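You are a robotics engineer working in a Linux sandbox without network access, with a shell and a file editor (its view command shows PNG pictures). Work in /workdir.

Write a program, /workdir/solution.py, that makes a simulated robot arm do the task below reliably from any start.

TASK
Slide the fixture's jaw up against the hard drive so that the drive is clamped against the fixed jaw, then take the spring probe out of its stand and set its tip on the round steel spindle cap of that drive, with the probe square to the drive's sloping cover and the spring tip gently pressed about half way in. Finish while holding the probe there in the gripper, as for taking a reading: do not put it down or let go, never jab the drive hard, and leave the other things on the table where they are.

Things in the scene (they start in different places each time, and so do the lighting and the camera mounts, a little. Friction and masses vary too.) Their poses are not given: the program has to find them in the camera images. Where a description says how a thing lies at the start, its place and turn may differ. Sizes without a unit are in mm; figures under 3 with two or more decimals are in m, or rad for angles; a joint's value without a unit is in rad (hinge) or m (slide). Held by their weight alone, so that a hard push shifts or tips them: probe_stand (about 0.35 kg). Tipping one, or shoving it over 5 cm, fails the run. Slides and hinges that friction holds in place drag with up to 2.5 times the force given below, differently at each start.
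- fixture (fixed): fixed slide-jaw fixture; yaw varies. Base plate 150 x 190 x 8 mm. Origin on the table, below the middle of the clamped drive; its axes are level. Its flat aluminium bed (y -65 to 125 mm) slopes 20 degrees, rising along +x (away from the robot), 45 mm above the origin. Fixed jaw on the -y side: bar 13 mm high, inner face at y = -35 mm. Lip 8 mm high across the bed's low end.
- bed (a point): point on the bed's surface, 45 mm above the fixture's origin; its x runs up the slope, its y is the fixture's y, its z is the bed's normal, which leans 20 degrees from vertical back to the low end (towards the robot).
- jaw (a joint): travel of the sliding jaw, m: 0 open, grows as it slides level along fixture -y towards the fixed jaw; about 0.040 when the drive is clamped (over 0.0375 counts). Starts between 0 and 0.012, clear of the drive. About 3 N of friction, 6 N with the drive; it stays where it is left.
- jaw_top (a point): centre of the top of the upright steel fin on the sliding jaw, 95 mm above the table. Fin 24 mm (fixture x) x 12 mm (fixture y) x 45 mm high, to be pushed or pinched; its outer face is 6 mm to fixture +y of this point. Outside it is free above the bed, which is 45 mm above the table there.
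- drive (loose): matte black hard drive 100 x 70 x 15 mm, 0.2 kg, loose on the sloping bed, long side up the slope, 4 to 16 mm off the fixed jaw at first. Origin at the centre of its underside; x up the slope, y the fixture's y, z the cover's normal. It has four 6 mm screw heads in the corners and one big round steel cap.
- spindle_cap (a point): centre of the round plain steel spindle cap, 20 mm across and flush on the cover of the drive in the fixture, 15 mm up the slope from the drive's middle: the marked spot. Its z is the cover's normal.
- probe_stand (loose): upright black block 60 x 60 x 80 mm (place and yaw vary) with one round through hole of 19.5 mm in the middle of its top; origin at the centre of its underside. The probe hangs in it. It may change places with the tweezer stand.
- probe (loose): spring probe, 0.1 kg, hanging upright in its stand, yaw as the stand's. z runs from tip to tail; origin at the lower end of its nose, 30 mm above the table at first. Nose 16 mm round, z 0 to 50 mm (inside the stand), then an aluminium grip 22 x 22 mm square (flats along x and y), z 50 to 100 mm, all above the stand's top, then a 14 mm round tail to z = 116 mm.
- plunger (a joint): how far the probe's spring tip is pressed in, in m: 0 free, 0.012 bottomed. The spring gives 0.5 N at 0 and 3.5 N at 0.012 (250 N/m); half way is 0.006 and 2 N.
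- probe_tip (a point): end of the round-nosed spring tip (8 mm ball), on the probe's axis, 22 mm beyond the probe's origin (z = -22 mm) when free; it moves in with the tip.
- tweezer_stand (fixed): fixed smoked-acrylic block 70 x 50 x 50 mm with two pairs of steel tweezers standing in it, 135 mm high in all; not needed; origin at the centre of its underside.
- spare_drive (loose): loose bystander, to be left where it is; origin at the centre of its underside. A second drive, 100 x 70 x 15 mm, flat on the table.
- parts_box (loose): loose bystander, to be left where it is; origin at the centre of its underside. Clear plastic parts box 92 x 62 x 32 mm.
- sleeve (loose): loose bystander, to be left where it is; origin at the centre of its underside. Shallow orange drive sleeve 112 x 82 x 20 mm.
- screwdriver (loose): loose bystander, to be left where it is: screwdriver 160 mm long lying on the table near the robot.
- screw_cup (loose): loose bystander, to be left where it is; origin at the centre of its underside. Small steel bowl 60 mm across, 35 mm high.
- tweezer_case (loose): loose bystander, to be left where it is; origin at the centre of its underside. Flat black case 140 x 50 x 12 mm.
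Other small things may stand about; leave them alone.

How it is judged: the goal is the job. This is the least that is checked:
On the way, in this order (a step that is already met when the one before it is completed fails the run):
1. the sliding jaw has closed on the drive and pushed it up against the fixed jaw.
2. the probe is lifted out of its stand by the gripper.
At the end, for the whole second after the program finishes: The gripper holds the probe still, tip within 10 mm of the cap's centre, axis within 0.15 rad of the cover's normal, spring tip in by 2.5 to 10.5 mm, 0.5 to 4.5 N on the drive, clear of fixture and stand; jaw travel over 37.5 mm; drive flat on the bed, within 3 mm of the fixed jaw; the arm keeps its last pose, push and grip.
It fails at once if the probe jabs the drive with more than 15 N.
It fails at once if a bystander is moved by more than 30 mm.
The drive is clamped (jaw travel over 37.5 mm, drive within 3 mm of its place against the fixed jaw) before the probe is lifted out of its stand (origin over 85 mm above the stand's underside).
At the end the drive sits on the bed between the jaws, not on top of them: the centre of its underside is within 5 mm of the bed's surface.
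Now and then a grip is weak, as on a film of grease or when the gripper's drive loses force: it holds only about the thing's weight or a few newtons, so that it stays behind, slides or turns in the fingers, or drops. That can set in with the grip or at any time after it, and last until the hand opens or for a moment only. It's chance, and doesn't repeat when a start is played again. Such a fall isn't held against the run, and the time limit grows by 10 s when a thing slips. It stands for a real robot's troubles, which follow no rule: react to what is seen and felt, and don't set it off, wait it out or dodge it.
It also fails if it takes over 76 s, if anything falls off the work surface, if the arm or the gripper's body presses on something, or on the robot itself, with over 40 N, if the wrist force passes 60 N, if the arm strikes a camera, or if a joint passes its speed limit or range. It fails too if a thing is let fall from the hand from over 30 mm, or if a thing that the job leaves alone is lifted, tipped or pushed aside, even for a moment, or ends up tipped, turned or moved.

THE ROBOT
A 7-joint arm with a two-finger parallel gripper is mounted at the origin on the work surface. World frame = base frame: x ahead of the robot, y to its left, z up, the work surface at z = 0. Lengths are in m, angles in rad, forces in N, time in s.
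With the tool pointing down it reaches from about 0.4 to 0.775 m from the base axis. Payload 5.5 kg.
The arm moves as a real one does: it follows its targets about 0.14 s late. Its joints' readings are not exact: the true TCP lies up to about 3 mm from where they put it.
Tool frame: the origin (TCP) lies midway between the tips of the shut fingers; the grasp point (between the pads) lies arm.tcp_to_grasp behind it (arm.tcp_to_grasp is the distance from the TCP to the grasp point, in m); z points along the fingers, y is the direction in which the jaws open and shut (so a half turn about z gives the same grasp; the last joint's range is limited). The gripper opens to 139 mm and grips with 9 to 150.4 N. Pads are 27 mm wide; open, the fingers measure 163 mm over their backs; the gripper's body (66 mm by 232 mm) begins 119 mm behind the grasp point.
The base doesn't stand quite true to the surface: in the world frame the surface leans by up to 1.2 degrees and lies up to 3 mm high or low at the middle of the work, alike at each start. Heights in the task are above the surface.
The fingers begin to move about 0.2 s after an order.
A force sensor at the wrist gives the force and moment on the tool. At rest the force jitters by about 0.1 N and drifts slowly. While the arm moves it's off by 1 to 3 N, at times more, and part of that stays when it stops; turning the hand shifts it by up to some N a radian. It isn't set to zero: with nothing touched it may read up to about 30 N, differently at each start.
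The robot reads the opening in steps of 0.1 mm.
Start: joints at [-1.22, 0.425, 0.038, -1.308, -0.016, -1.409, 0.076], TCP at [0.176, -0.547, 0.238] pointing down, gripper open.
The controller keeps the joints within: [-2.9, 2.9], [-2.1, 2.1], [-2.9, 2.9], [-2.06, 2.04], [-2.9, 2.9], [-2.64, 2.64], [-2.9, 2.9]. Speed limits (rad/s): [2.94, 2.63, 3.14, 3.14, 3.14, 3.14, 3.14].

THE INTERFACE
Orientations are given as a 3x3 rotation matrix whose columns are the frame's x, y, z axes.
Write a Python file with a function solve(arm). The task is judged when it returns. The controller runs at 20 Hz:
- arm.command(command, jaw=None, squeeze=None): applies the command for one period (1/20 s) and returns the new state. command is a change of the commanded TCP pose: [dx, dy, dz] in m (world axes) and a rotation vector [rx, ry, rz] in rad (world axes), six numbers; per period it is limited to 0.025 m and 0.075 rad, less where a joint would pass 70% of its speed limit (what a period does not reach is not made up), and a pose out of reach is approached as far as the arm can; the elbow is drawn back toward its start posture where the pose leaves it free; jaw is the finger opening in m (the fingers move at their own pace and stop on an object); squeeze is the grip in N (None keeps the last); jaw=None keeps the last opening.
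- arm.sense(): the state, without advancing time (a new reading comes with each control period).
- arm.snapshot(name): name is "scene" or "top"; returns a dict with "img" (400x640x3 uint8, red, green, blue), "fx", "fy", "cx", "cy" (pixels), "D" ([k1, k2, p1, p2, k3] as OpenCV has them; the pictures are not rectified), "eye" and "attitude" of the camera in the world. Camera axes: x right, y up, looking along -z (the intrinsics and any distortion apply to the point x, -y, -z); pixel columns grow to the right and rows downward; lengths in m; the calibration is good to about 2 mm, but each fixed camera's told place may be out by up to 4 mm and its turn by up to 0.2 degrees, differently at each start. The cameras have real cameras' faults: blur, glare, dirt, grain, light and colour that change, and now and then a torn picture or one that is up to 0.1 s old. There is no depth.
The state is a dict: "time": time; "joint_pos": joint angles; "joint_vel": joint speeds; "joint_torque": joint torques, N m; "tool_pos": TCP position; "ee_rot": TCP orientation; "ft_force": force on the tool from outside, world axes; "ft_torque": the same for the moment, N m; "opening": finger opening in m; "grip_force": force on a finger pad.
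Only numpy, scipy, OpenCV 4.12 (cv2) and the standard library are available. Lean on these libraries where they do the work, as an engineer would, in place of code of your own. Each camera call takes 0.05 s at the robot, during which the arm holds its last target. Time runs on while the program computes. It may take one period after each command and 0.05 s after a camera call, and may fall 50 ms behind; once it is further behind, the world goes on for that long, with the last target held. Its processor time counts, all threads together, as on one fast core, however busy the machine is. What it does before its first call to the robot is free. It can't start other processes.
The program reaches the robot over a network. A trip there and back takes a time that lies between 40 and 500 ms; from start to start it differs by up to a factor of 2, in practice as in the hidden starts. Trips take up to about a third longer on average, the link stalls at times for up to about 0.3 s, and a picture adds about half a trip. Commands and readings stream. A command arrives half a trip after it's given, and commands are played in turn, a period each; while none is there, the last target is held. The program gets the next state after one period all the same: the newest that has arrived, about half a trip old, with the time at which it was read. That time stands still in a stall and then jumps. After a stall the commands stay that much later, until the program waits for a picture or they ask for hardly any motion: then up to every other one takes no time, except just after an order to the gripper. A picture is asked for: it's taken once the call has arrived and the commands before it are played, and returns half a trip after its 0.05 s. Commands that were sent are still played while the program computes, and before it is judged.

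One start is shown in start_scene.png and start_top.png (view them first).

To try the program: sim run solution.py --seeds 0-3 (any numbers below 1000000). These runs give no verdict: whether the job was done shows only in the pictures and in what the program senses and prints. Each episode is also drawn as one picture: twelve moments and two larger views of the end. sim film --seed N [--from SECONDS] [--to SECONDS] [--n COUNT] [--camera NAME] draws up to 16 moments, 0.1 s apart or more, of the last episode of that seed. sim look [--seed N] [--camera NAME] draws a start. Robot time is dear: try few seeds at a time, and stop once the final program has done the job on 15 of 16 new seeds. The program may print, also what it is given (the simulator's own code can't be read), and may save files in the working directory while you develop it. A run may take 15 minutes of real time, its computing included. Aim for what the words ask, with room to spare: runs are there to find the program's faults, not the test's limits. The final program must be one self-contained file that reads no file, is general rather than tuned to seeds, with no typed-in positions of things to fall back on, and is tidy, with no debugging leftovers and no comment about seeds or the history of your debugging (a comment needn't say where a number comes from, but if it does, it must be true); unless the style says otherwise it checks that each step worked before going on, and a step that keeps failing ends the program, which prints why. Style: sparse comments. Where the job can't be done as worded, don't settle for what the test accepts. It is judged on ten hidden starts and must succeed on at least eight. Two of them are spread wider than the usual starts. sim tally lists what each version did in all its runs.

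View /workdir/start_scene.png

View /workdir/start_top.png

```bash
cd /workdir; ls -la; sim --help; sim run --help; sim look --help; sim film --help; nproc; python3 -c "import cv2,scipy,numpy,sys;print(cv2.__version__,scipy.__version__,numpy.__version__,sys.version)"
```

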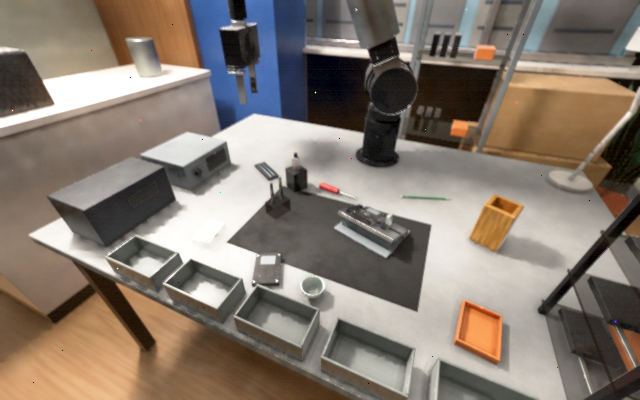

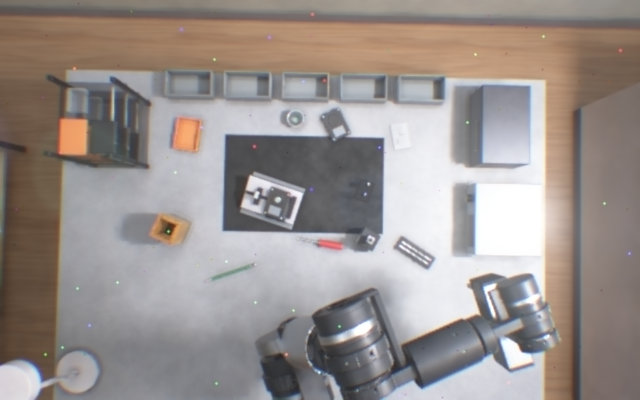

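```text
total 624
drwxr-xr-x  3 agent agent   4096 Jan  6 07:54 .
drwxr-xr-x 23 root  root    4096 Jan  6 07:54 ..
drwxr-xr-x  2 agent agent   4096 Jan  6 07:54 pics
-rw-r--r--  1 agent agent 371873 Jan  1  1970 start_scene.png
-rw-r--r--  1 agent agent 251112 Jan  1  1970 start_top.png
usage: sim [-h] {run,look,film,tally} ...

positional arguments:
  {run,look,film,tally}

options:
  -h, --help            show this help message and exit
usage: sim run [-h] [--seeds SEEDS] [--film] program

positional arguments:
  program

options:
  -h, --help     show this help message and exit
  --seeds SEEDS
  --film
usage: sim look [-h] [--seed SEED] [--camera CAMERA]

options:
  -h, --help       show this help message and exit
  --seed SEED
  --camera CAMERA
usage: sim film [-h] [--seed SEED] [--from START] [--to STOP] [--n N]
                [--camera CAMERA]

options:
  -h, --help       show this help message and exit
  --seed SEED
  --from START
  --to STOP
  --n N
  --camera CAMERA
4
4.12.0 1.16.1 2.3.5 3.13.15 (main, Aug  5 2026, 12:25:43) [GCC 15.3.0]
```

```bash
cd /workdir; mkdir -p data; cat > grab.py <<'E'
import pickle,os,numpy as np
def solve(arm):
    s=arm.sense(); out=[]
    for i in range(5):
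        for n in("top","scene"):
            out.append((n,arm.snapshot(n)))
    k=len(os.listdir('/workdir/data'))
    pickle.dump((s,out),open(f'/workdir/data/g{k}.pkl','wb'))
    print(k,arm.tcp_to_grasp,s,arm.sense()['time'],[a for a in dir(arm) if a[0]!='_'])
    for n,o in out[:2]: print(n,{a:b for a,b in o.items() if a!='img'})
E
time sim run grab.py --seeds 0-1; ls pics data; sim look --seed 0 --camera top; sim look --seed 0; sim tally
```

```text
seed 0: ran (3.88 s)
  peaks (forces smoothed over 0.04 s; joint_speed as a share of its limit): {'wrist_N': 0.06, 'joint_speed': 0.0}
  printed:
    0 0.0115 {'time': 0.0, 'joint_pos': array([-1.22040517,  0.42478707,  0.03767631, -1.30897868, -0.01553387,
           -1.40880388,  0.0764053 ]), 'joint_vel': array([-0.00067422, -0.00032525, -0.00048396, -0.00017215,  0.00026692,
            0.00119925,  0.00034928]), 'joint_torque': array([ 1.84421291e-01, -7.33023921e+01, -3.13492010e+00,  2.56503289e+01,
           -1.86006940e+00, -1.07144987e-01,  4.51974066e-02]), 'tool_pos': array([ 0.17583174, -0.54709475,  0.23822285]), 'ee_rot': array([[ 3.05851539e-01, -9.52079214e-01, -7.96949997e-05],
           [-9.52078957e-01, -3.05851516e-01,  7.13411221e-04],
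           [-7.03598831e-04, -1.42321987e-04, -9.99999742e-01]]), 'ft_force': array([  3.31786061,   6.27423146, -10.50278625]), 'ft_torque': array([ 0.20751752, -0.01474621,  0.05476082]), 'grip_force': 0.0, 'opening': 0.13873200000000002} 2.4917 ['PlanningError', 'command', 'sense', 'snapshot', 'tcp_to_grasp']
    top {'fx': 535.51, 'fy': 535.51, 'cx': 319.5, 'cy': 199.5, 'D': array([0., 0., 0., 0., 0.]), 'eye': array([ 0.40105769, -0.04214494,  1.86265654]), 'attitude': array([[-0.00596542,  0.99789661, -0.06455046],
           [-0.99989457, -0.00509788,  0.01359611],
           [ 0.01323844,  0.06462476,  0.99782182]])}
    scene {'fx': 274.59259259259255, 'fy': 274.59259259259255, 'cx': 319.5, 'cy': 199.5, 'D': array([-0.0091,  0.0116,  0.    ,  0.    ,  0.    ]), 'eye': array([1.12354897, 0.21074119, 0.62532464]), 'attitude': array([[-0.38599849, -0.58822444,  0.71063153],
           [ 0.92247476, -0.24049074,  0.30200086],
           [-0.00674398,  0.77211153,  0.63545126]])}
seed 1: ran (4.92 s)
  peaks (forces smoothed over 0.04 s; joint_speed as a share of its limit): {'wrist_N': 0.06, 'joint_speed': 0.0}
  printed:
    1 0.0115 {'time': 0.0, 'joint_pos': array([-1.22040174,  0.42479021,  0.03767152, -1.30898209, -0.01553291,
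           -1.40879481,  0.07639853]), 'joint_vel': array([-5.68194883e-04, -5.59950159e-05,  8.99291721e-04,  4.55067390e-04,
            3.57932280e-04,  6.48912641e-04,  5.56993366e-04]), 'joint_torque': array([ 1.91026492e-01, -7.32532431e+01, -3.11129240e+00,  2.57088352e+01,
           -1.81628813e+00, -8.82683400e-02,  4.44278659e-02]), 'tool_pos': array([ 0.17583212, -0.54709629,  0.23821994]), 'ee_rot': array([[ 3.05857006e-01, -9.52077458e-01, -7.95947470e-05],
           [-9.52077203e-01, -3.05856983e-01,  7.10813125e-04],
           [-7.01093762e-04, -1.41626830e-04, -9.99999744e-01]]), 'ft_force': array([ 0.90596445, -6.05462924, -2.71026105]), 'ft_torque': array([ 0.01764887, -0.01199367,  0.01516766]), 'grip_force': 0.0, 'opening': 0.13873200000000002} 3.5083 ['PlanningError', 'command', 'sense', 'snapshot', 'tcp_to_grasp']
    top {'fx': 535.51, 'fy': 535.51, 'cx': 319.5, 'cy': 199.5, 'D': array([0., 0., 0., 0., 0.]), 'eye': array([ 0.38503781, -0.0323601 ,  1.88576965]), 'attitude': array([[-0.02059458,  0.99737191, -0.0694632 ],
           [-0.99972678, -0.01977524,  0.01246246],
           [ 0.01105606,  0.06970088,  0.99750667]])}
    scene {'fx': 274.59259259259255, 'fy': 274.59259259259255, 'cx': 319.5, 'cy': 199.5, 'D': array([-0.0091,  0.0116,  0.    ,  0.    ,  0.    ]), 'eye': array([1.12603315, 0.18605865, 0.59073578]), 'attitude': array([[-0.34399327, -0.58139851,  0.73732246],
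           [ 0.93894296, -0.20680177,  0.27498935],
           [-0.0073988 ,  0.78689822,  0.61703845]])}
2 run
data:
g0.pkl
g1.pkl

pics:
picture: /workdir/pics/look_1.png
picture: /workdir/pics/look_2.png
version 1, grab.py: 2 runs, on seeds 0-1; peak wrist force 0 N, highest fall 0 mm, largest shift of a thing to be left alone 0 mm
The program as it stands hasn't run.

real	0m4.794s
user	0m0.016s
sys	0m0.004s
```

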